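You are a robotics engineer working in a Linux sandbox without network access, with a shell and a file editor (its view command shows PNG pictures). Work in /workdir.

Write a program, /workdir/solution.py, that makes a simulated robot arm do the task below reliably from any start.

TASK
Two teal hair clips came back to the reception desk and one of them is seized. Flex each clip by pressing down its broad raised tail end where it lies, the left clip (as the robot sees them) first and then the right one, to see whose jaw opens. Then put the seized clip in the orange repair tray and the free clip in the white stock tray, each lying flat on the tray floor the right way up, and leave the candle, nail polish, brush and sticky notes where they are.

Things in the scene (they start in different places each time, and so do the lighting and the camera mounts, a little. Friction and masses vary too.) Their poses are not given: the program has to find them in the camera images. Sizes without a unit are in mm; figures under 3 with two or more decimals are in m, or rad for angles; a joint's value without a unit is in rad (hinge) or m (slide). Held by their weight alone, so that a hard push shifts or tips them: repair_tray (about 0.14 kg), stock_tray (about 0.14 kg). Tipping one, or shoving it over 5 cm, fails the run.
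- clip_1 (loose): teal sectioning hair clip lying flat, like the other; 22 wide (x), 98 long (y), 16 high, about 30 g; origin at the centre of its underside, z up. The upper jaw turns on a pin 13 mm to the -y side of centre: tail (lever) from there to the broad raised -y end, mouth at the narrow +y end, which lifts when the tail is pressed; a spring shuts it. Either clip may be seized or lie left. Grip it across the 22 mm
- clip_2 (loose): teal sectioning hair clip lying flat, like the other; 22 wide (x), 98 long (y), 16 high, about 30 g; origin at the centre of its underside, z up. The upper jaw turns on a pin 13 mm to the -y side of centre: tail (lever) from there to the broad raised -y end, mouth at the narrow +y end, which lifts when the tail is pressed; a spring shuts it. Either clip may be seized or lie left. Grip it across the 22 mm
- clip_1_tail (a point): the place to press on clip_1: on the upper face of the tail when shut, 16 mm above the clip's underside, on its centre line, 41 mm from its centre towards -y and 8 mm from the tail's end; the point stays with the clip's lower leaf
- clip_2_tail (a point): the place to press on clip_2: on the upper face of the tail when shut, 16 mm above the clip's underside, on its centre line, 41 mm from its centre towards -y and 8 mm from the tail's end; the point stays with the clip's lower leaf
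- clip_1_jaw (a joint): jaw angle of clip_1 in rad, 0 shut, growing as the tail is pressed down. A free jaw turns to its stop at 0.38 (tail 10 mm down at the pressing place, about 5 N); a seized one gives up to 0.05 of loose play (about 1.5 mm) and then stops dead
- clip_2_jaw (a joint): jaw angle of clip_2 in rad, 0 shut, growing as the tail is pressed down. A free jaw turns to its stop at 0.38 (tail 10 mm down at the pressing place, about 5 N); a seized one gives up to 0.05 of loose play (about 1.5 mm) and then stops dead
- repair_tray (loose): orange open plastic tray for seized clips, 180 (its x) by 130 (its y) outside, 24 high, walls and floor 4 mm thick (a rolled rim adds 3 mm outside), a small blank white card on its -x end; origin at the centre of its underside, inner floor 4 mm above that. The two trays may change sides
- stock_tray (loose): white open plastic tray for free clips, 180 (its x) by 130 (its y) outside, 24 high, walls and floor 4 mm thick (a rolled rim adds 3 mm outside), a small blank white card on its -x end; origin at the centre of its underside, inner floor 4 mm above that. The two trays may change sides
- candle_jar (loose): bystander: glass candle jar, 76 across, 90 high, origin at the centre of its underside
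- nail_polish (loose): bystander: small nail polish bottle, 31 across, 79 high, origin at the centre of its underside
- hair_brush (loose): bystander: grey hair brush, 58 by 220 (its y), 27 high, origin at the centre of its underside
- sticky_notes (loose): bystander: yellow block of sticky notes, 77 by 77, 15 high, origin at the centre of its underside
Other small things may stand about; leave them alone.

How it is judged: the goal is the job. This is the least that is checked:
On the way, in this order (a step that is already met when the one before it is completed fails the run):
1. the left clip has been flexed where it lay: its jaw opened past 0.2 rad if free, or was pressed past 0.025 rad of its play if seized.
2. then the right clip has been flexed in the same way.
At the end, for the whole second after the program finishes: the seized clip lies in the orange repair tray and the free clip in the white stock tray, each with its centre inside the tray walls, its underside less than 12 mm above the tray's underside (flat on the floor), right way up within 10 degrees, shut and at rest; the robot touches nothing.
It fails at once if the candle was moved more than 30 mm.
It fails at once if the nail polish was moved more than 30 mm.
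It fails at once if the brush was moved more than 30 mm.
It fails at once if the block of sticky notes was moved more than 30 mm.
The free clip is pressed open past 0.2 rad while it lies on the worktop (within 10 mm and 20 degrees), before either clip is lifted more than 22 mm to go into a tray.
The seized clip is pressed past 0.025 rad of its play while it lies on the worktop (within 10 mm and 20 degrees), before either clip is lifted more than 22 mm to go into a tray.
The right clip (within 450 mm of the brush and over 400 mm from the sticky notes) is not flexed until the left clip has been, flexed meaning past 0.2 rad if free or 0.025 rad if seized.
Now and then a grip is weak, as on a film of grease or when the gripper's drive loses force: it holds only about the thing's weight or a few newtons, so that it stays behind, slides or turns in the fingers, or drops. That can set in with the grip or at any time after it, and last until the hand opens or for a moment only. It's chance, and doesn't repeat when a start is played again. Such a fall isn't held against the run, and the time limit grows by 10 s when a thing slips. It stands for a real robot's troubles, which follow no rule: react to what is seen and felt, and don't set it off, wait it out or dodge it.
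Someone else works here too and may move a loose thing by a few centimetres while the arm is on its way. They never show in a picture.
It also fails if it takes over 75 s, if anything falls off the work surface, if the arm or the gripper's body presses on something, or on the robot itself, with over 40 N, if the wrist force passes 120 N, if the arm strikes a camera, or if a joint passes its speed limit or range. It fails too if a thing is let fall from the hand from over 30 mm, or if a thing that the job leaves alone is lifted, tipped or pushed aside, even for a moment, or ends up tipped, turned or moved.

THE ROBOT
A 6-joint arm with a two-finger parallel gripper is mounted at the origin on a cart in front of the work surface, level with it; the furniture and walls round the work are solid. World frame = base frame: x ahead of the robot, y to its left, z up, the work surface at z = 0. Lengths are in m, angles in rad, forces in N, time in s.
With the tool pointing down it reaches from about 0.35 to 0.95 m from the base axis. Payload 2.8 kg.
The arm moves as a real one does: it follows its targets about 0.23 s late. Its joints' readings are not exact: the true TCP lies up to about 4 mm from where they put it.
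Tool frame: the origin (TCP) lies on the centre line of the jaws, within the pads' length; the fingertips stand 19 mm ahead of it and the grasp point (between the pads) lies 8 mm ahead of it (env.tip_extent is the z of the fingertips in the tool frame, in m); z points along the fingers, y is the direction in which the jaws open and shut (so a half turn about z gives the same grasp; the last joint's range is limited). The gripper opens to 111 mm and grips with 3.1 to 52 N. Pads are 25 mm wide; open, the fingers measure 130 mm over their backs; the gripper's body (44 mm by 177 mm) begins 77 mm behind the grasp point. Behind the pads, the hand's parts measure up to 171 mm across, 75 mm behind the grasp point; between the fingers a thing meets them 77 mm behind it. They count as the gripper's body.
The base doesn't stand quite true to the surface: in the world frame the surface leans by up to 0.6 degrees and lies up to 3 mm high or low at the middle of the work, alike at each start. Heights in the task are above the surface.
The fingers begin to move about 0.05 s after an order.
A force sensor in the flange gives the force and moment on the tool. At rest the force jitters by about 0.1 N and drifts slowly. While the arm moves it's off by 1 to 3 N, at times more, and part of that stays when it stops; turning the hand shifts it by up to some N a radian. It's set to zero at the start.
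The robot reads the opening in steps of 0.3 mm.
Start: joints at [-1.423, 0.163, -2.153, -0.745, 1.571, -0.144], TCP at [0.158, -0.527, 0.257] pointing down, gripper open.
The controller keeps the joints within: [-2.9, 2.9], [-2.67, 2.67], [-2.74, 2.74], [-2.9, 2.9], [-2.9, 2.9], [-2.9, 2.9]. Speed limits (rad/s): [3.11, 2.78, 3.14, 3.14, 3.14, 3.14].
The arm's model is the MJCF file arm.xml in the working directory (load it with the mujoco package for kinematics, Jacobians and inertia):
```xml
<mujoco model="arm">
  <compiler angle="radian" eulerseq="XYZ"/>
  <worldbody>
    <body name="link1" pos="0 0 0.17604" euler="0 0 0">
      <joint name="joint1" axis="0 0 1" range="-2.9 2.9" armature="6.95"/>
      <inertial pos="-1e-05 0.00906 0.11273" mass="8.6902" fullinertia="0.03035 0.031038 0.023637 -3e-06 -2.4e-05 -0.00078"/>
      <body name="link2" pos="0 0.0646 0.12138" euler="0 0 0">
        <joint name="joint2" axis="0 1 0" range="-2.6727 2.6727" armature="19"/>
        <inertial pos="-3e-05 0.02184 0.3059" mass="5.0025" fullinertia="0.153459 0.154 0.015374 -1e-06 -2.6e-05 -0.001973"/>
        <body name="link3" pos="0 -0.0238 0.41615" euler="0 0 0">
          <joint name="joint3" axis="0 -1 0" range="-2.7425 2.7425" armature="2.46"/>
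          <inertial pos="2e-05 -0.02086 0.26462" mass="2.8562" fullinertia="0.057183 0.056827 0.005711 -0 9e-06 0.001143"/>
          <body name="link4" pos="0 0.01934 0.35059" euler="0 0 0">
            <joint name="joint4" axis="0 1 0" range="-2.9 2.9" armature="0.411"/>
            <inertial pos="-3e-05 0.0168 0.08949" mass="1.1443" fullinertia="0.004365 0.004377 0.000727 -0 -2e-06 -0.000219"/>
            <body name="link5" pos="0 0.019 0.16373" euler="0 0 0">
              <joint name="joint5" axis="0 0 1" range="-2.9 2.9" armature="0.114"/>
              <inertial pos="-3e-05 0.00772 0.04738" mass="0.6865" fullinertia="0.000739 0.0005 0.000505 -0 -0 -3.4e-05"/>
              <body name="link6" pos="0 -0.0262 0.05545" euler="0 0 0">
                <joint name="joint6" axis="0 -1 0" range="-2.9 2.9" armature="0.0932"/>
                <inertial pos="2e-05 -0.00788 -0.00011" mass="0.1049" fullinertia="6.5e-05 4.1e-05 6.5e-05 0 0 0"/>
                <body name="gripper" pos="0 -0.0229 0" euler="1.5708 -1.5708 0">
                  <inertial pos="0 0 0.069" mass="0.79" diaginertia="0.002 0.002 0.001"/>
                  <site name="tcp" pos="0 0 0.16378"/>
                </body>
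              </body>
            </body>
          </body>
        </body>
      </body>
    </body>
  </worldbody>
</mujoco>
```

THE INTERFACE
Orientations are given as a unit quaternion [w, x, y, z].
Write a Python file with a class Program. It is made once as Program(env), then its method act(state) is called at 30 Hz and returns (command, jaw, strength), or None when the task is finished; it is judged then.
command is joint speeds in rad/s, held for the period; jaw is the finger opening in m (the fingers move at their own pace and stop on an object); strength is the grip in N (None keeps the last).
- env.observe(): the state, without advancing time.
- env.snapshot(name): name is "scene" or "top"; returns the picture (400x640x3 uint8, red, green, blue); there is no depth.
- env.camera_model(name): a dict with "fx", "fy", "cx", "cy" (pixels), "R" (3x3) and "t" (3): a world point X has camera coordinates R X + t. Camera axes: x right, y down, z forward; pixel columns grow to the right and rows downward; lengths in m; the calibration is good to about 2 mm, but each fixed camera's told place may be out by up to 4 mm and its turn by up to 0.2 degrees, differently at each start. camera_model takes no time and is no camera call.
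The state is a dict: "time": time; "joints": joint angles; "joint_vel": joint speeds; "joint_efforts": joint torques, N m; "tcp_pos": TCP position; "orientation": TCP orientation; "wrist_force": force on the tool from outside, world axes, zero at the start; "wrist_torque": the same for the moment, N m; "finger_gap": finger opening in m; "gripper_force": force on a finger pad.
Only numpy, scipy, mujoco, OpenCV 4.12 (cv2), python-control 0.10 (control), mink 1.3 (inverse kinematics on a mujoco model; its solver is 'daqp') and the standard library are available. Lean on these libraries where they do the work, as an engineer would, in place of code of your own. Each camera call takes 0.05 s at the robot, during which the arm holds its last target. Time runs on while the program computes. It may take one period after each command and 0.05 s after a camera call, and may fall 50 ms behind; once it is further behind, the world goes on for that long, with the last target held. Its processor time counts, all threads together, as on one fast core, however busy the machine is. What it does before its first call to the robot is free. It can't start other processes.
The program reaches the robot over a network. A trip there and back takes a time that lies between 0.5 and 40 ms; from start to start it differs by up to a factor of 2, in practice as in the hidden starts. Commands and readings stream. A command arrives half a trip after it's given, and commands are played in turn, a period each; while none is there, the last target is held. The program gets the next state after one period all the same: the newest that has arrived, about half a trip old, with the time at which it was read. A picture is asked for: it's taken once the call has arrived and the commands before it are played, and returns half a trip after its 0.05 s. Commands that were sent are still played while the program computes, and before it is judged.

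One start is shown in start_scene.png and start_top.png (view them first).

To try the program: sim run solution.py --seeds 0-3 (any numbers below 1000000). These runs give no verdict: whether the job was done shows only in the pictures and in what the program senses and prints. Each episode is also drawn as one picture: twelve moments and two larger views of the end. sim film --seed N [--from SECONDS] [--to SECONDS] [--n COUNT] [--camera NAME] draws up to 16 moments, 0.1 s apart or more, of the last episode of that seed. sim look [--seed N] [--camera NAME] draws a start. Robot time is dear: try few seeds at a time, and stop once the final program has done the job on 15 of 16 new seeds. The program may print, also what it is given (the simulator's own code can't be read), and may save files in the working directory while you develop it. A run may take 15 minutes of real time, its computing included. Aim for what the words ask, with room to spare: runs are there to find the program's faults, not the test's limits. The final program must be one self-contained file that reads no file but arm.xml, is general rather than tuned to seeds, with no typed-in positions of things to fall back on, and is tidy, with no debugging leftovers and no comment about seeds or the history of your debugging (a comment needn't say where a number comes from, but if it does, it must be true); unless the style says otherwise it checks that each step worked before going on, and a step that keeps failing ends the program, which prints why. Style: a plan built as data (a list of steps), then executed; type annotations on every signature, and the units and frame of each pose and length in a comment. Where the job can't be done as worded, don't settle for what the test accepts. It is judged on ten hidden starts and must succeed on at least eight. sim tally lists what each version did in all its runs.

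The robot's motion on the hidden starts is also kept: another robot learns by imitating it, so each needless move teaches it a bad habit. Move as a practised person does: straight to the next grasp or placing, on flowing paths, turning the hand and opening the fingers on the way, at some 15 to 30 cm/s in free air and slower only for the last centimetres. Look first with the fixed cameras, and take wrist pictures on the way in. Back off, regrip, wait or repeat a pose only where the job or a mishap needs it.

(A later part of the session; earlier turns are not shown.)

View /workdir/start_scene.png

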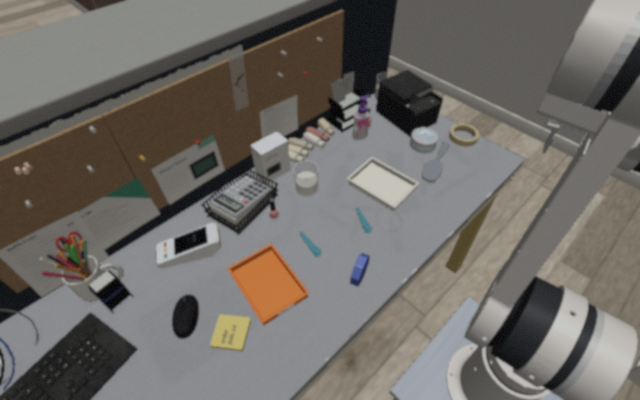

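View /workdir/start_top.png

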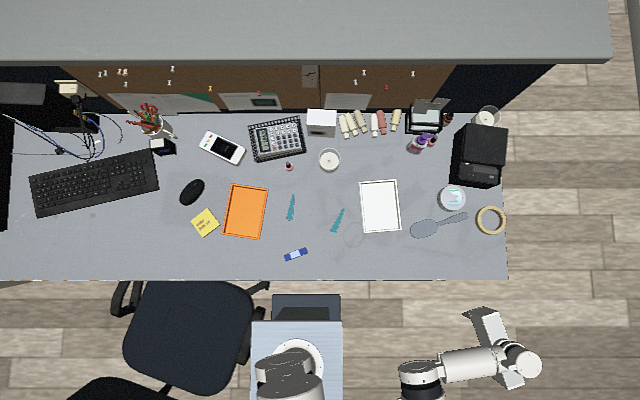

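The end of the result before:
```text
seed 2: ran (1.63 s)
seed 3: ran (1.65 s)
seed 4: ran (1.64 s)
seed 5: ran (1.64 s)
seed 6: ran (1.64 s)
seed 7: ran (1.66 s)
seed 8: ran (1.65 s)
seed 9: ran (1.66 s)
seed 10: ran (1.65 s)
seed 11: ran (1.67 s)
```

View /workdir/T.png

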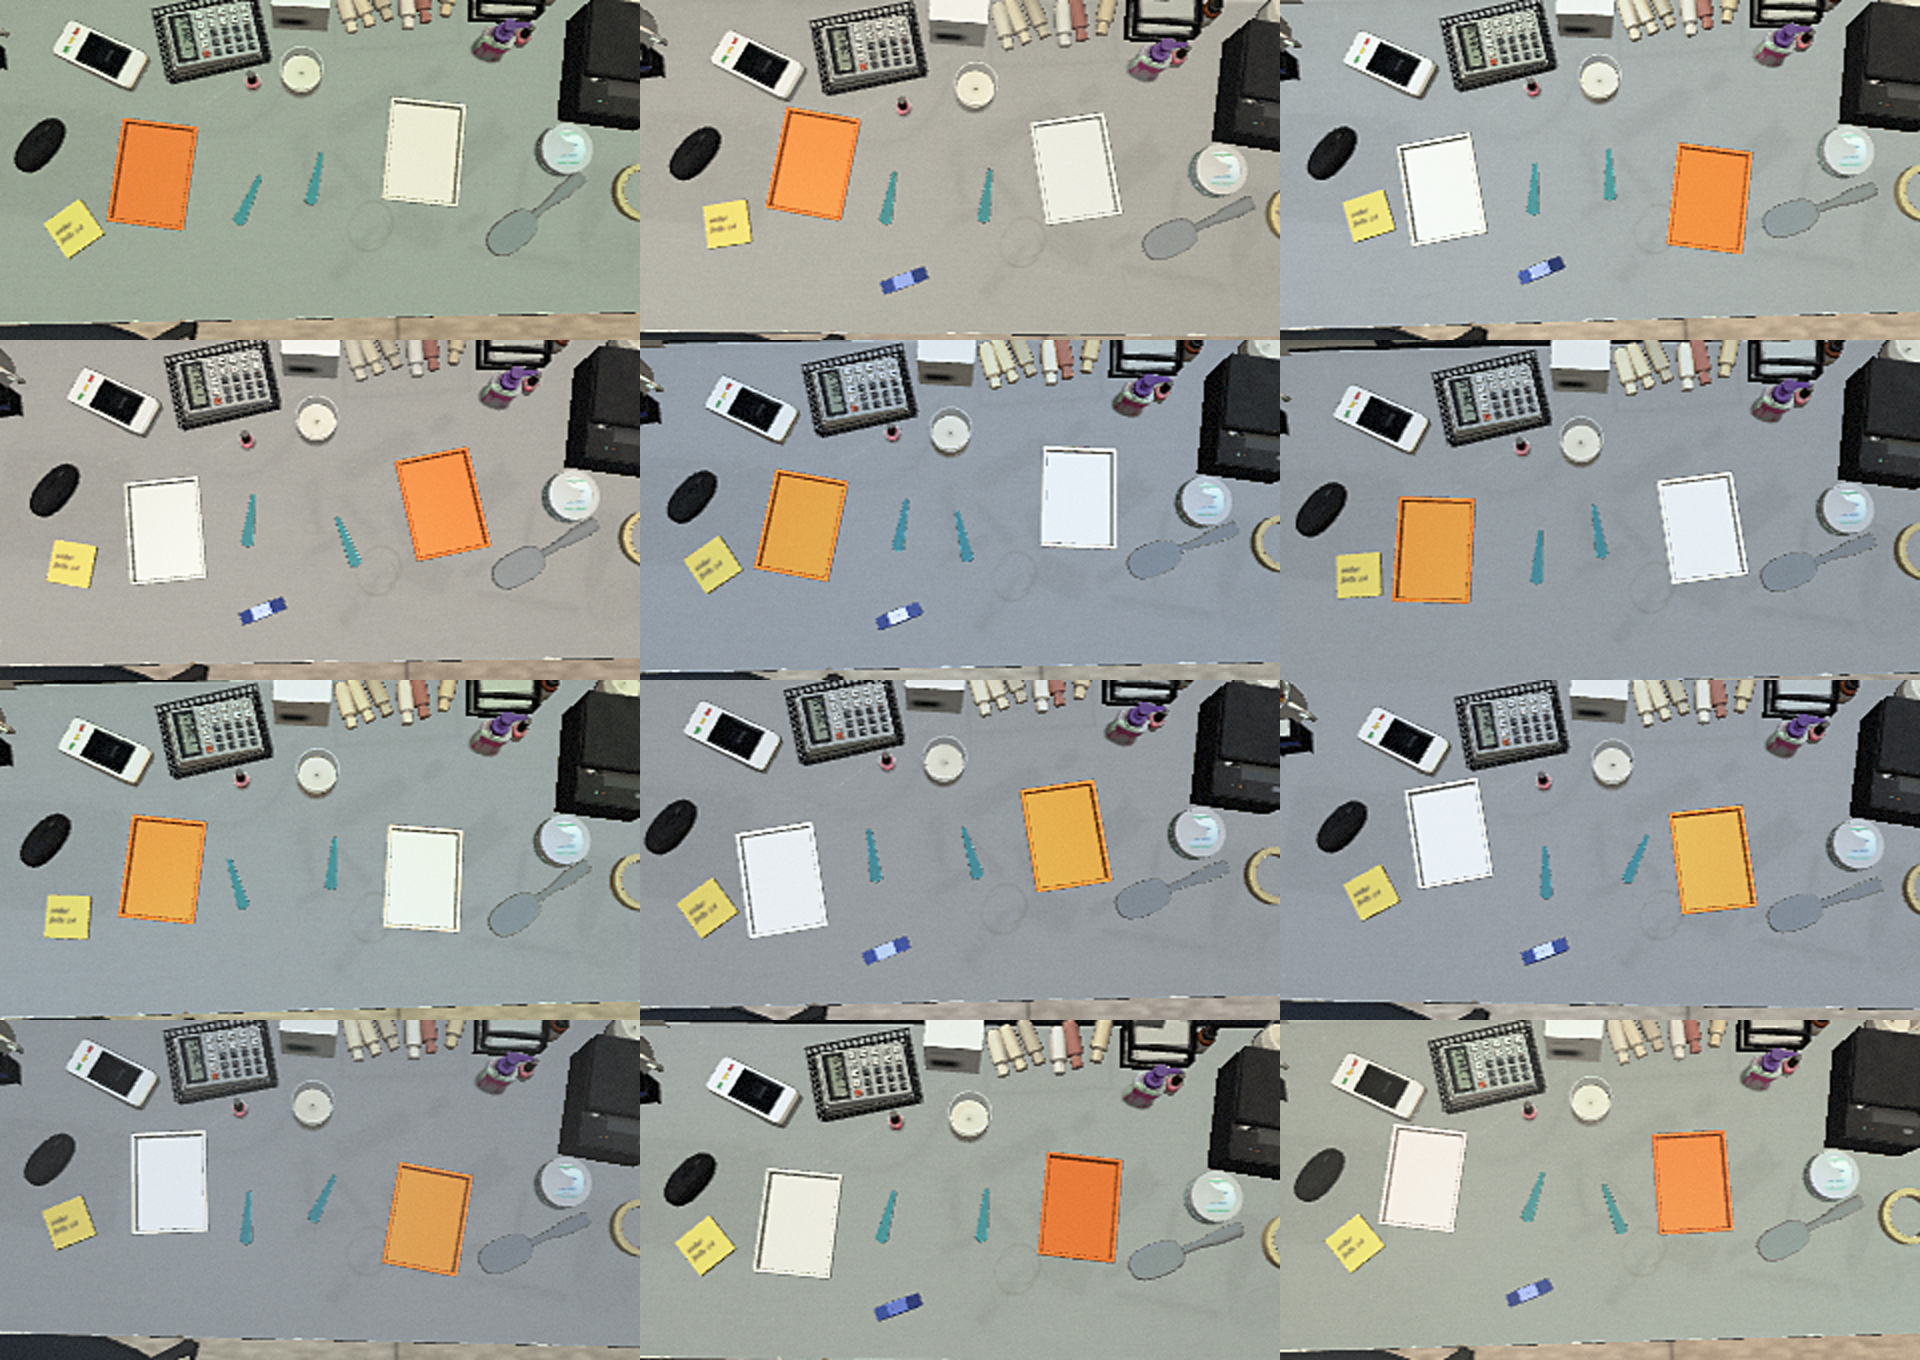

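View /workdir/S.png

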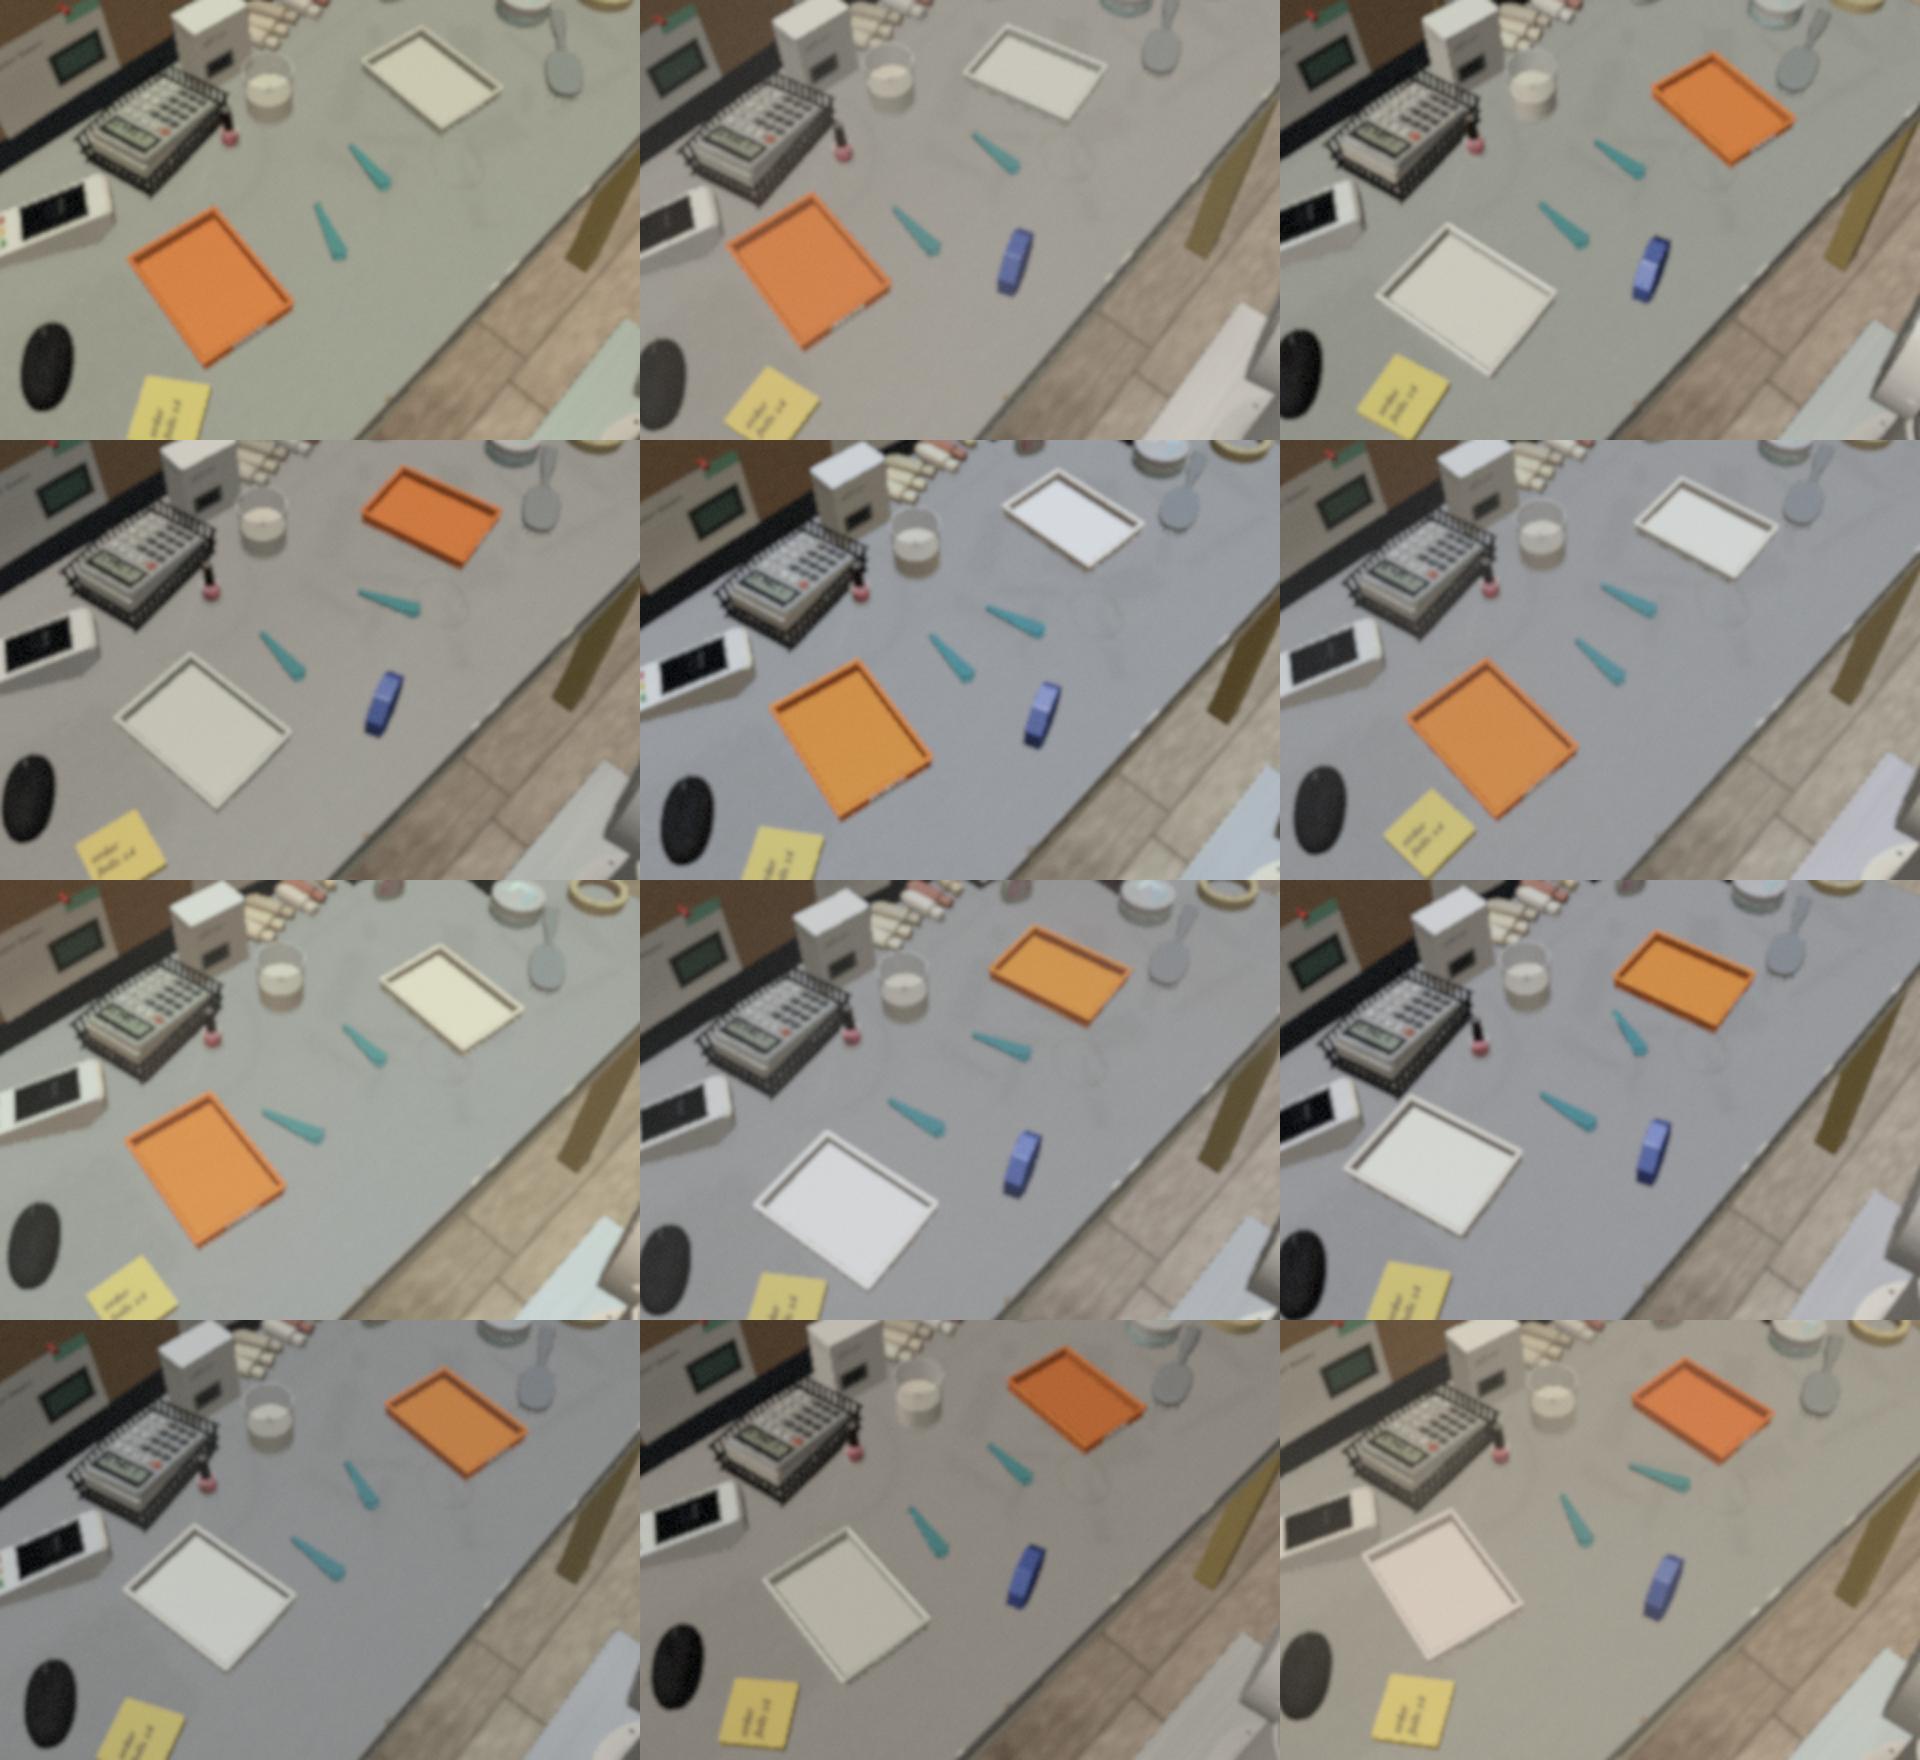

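```bash
cd /workdir; cat > rect.py <<'E'
import pickle,glob,cv2,numpy as np
def rect(img,c,x0,x1,y0,y1,z,res):
    xs=np.arange(x1,x0,-res);ys=np.arange(y1,y0,-res)
    Y,X=np.meshgrid(ys,xs)
    P=np.stack([X,Y,np.full_like(X,z)],-1)@c['R'].T+c['t']
    u=c['fx']*P[...,0]/P[...,2]+c['cx'];v=c['fy']*P[...,1]/P[...,2]+c['cy']
    return cv2.remap(img,u.astype('f4'),v.astype('f4'),cv2.INTER_CUBIC)
if __name__=='__main__':
    fs=sorted(glob.glob('data/g*.pkl'))
    rows=[]
    for f in fs[:4]:
        d=pickle.load(open(f,'rb'))
        for n in('top','scene'): print(n,-d[n+'_cam']['R'].T@d[n+'_cam']['t'])
        rows.append(np.hstack([rect(np.mean(d[n],0).astype('u1'),d[n+'_cam'],.44,.64,-.2,.15,.008,.0005) for n in('top','scene')]))
    cv2.imwrite('R.png',np.vstack(rows)[...,::-1])
E
python rect.py
```

View /workdir/R.png

```text
top [ 0.39428524 -0.06955274  1.33848439]
scene [0.10524678 0.44217799 0.87497254]
top [ 0.39203658 -0.05809399  1.34132843]
scene [0.08993913 0.42435649 0.87047577]
top [ 0.37881431 -0.07599842  1.3651548 ]
scene [0.08591921 0.42249365 0.88106112]
top [ 0.39429552 -0.07657047  1.36049014]
scene [0.09482303 0.4337369  0.88512526]
```

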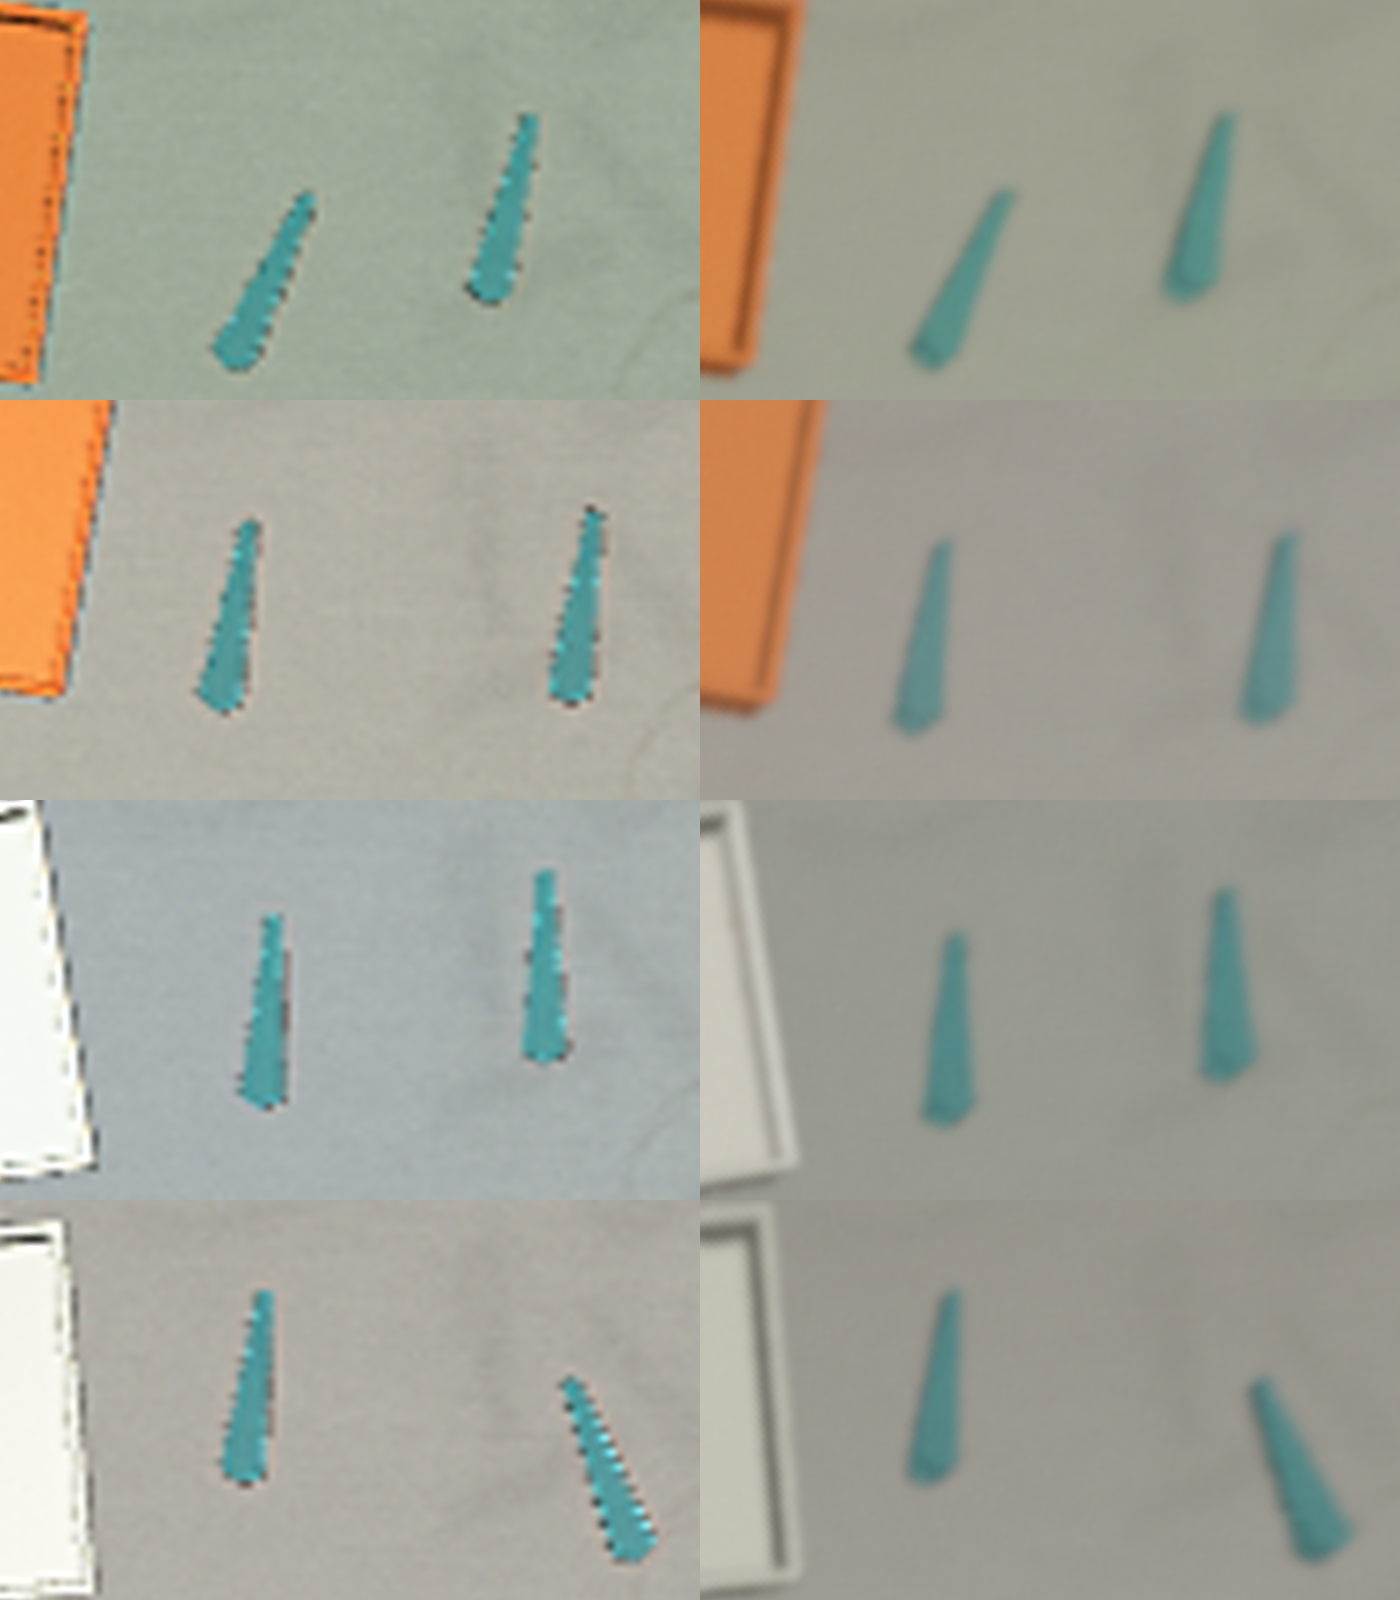

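```bash
cd /workdir; mkdir -p exp; cat > exp1.py <<'E'
import numpy as np, pickle, time, cv2, mujoco, mink
DT=1/30
def backproj(c,uv,z):
    o=-c['R'].T@c['t']; d=np.c_[(uv[:,0]-c['cx'])/c['fx'],(uv[:,1]-c['cy'])/c['fy'],np.ones(len(uv))]@c['R']
    return (o+d*((z-o[2])/d[:,2])[:,None])[:,:2]
def clips(img,c):
    f=cv2.GaussianBlur(img.astype('f4'),(0,0),.7); t=(np.minimum(f[...,1],f[...,2])-f[...,0])/(f.mean(2)+20)
    n,l,st,_=cv2.connectedComponentsWithStats((t>.17).astype('u1'))
    out=[]
    for i in range(1,n):
        if st[i,4]<50: continue
        v,u=np.nonzero(l==i);p=backproj(c,np.c_[u,v],.009);m=p.mean(0)
        if not(.35<m[0]<.72 and abs(m[1])<.3): continue
        w,V=np.linalg.eigh(np.cov(p.T));a=V[:,1]
        s=(p-m)@a
        if (s**3).mean()<0:a=-a;s=-s
        out.append(np.r_[m+a*(s.max()+s.min())/2,np.arctan2(a[1],a[0])])
    return sorted(out,key=lambda r:-r[1])
class Program:
    def __init__(s, env):
        s.env=env; s.m=mujoco.MjModel.from_xml_path('arm.xml'); s.cfg=mink.Configuration(s.m)
        s.task=mink.FrameTask('tcp','site',1.,1.)
        s.st=env.observe(); s.q=s.st['joints'].copy(); s.cfg.update(s.q)
        T=s.cfg.get_transform_frame_to_world('tcp','site'); R=T.rotation().as_matrix()
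        s.p=np.r_[T.translation(),np.arctan2(R[1,0],R[0,0])]
        s.cams={n:env.camera_model(n) for n in('top','scene')}
        s.log=[];s.pics=[];s.jaw=0.;s.g=s.run();s.tag=''
    def to(s,p):
        s.p=np.array(p,float);c,n=np.cos(p[3]),np.sin(p[3])
        s.task.set_target(mink.SE3.from_rotation_and_translation(mink.SO3.from_matrix(np.array([[c,n,0],[n,-c,0],[0,0,-1.]])),s.p[:3]))
        for _ in range(3): s.cfg.integrate_inplace(mink.solve_ik(s.cfg,[s.task],DT,'daqp',1e-6),DT)
        v=(s.cfg.q-s.q)/DT;s.q=s.cfg.q.copy();return v
    def move(s,p,T,w=0):
        p0=s.p.copy();n=int(T*30)
        for i in range(1,n+1):
            u=i/n;yield s.to(p0+(np.array(p)-p0)*(10*u**3-15*u**4+6*u**5))
        for i in range(int(w*30)): yield np.zeros(6)
    def snap(s,tag):
        d={n:s.env.snapshot(n) for n in s.cams};d['tag']=tag;d['state']=s.env.observe();s.pics.append(d);return d
    def run(s):
        d=s.snap('start');A=clips(d['top'],s.cams['top']);B=clips(d['scene'],s.cams['scene']);print(A,B)
        C=[(a+b)/2 for a,b in zip(A,B)];s.C=C
        for k,c in enumerate(C):
            a=np.array([np.cos(c[2]),np.sin(c[2])]);xy=c[:2]-.046*a
            s.tag=f'go{k}'
            yield from s.move([*xy,.12,c[2]],3 if k==0 else 1.2,.5);s.snap('h100')
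            yield from s.move([*xy,.047,c[2]],.8,.6);s.snap('h28')
            f0=s.st['wrist_force'][2];s.tag=f'press{k}'
            while s.st['wrist_force'][2]-f0<12 and s.p[2]>.012: yield s.to(s.p-[0,0,.008*DT,0])
            s.tag=f'hold{k}'
            yield from s.move(s.p,.6);s.snap('pressed');s.tag=f'up{k}'
            yield from s.move([*xy,.06,c[2]],.8)
        s.jaw=.05;s.tag='grasp';xy=c[:2]-.01*a
        yield from s.move([*xy,.06,c[2]],.8,.4);s.snap('pre')
        yield from s.move([*xy,.03,c[2]],.8,.4);f0=s.st['wrist_force'][2];s.tag='table'
        while s.st['wrist_force'][2]-f0<3 and s.p[2]>.008: yield s.to(s.p-[0,0,.006*DT,0])
        z=s.st['tcp_pos'][2];print('table',z-.019);s.tag='close'
        yield from s.move([*xy,z+.002,c[2]],.2,.4);s.snap('down');s.jaw=0
        yield from s.move(s.p,1.);print(s.st['finger_gap'],s.st['gripper_force']);s.snap('closed');s.tag='lift'
        yield from s.move([*xy,.08,c[2]],.8,.6);s.snap('lift');print(s.st['finger_gap'],s.st['gripper_force'])
        yield from s.move([*xy,z+.003,c[2]],.8,.6);s.jaw=.05
        yield from s.move(s.p,.6)
        yield from s.move([*xy,.1,c[2]],.8,.3)
        yield from s.move([.56,-.27,.08,0],1.2,.4);s.snap('rtray')
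        yield from s.move([.54,.2,.08,0],2,.4);s.snap('ltray')
    def act(s,st):
        s.st=st
        try:v=next(s.g)
        except StopIteration:
            pickle.dump(dict(log=s.log,pics=s.pics,cams=s.cams,C=s.C),open(f'exp/e{time.time_ns()}.pkl','wb'));return None
        s.log.append(dict(st,p=s.p.copy(),q=s.q.copy(),tag=s.tag,jaw=s.jaw))
        return v,s.jaw,15.
E
sim run exp1.py --seeds 1; ls pics; python -c "import matplotlib"
```

```text
seed 1: ran (34.64 s)
  peaks (forces smoothed over 0.04 s; joint_speed as a share of its limit): {'wrist_N': 36.97, 'joint_speed': 0.31}
  printed:
    [array([ 0.4998857 ,  0.01561457, -0.44429373]), array([ 0.53622731, -0.10468304, -0.23692545])] [array([ 0.49822219,  0.01829415, -0.42990163]), array([ 0.53420784, -0.10197102, -0.22846795])]
    table -0.0016853786629149325
    0.019053 14.485418779593147
    0.019053 14.484230530945297
seed 1 drawn, picture: /workdir/pics/film_13_1.png
1 run
film_13_1.png
look_1.png
```

View /workdir/pics/film_13_1.png

```bash
cd /workdir; cat > an1.py <<'E'
import pickle,glob,cv2,numpy as np
import matplotlib; matplotlib.use('Agg'); import matplotlib.pyplot as plt
d=pickle.load(open(sorted(glob.glob('exp/e*'))[-1],'rb'));L=d['log']
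g=lambda k:np.array([l[k] for l in L])
t=g('time');fig,a=plt.subplots(5,1,figsize=(18,14),sharex=True)
a[0].plot(t,g('tcp_pos')[:,2]-.019,t,g('p')[:,2]-.019);a[0].set_ylim(-.01,.05)
a[1].plot(t,g('wrist_force'));a[2].plot(t,g('wrist_torque'));a[3].plot(t,g('finger_gap'),t,g('jaw'));a[4].plot(t,g('tcp_pos')-g('p')[:,:3]);a[4].set_ylim(-.005,.005)
for x in a:x.grid()
plt.tight_layout();plt.savefig('P.png')
P=d['pics'];print([p['tag'] for p in P])
ims=[np.vstack([cv2.resize(p['top'][130:290,200:440],None,fx=2,fy=2,interpolation=cv2.INTER_CUBIC),cv2.resize(p['scene'][130:310,220:460],None,fx=2,fy=2,interpolation=cv2.INTER_CUBIC)]) for p in P[1:]]
cv2.imwrite('I.png',np.vstack([np.hstack(ims[i:i+4]) for i in (0,4,8)])[...,::-1])
E
python an1.py
```

View /workdir/P.png

View /workdir/I.png

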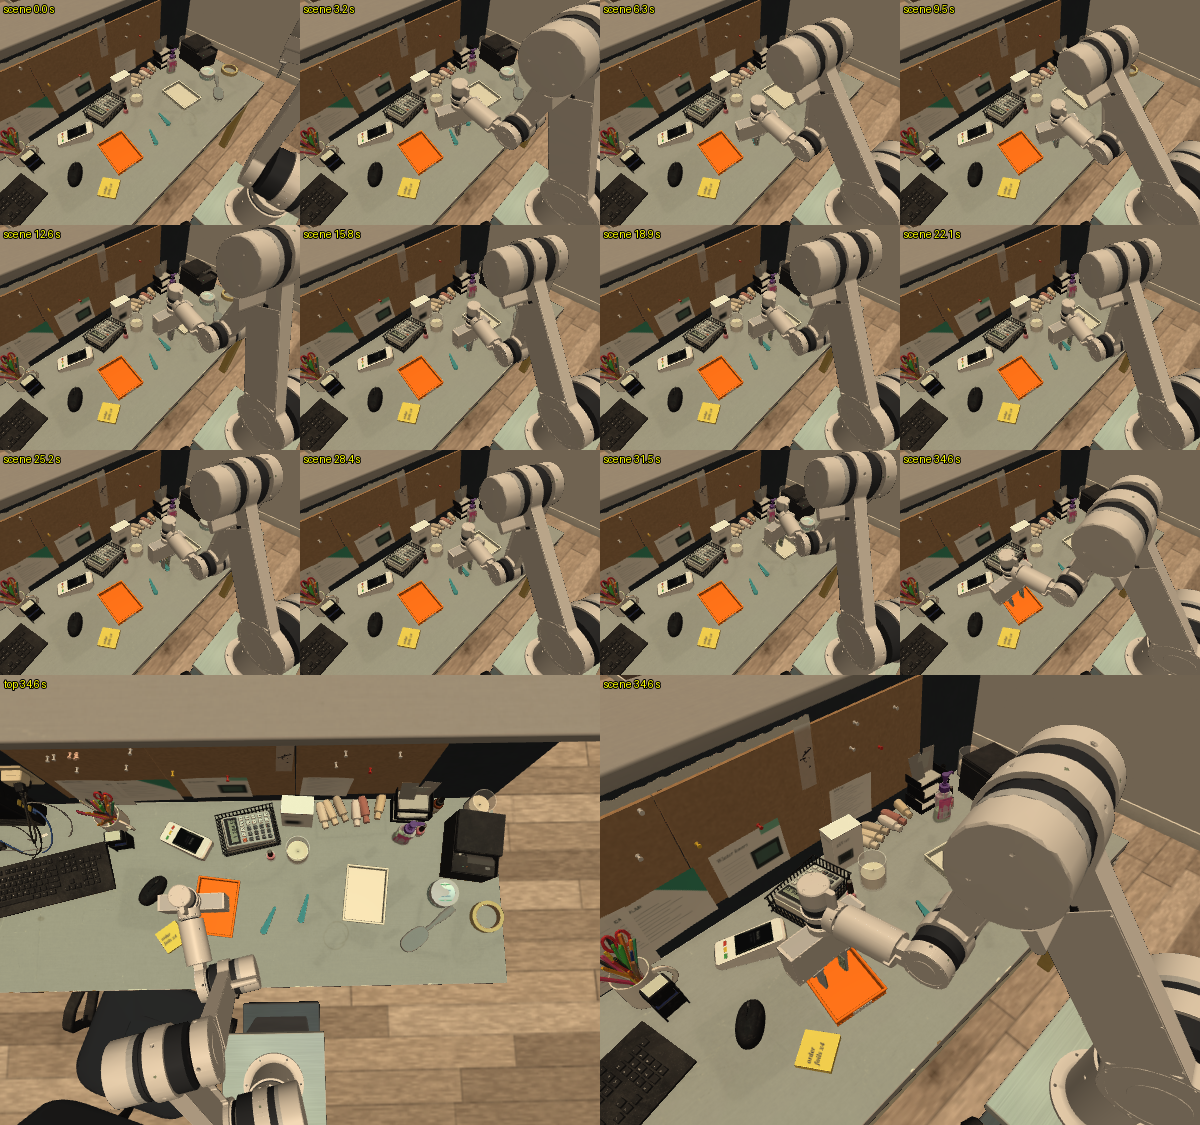

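```text
['start', 'h100', 'h28', 'pressed', 'h100', 'h28', 'pressed', 'pre', 'down', 'closed', 'lift', 'rtray', 'ltray']
```

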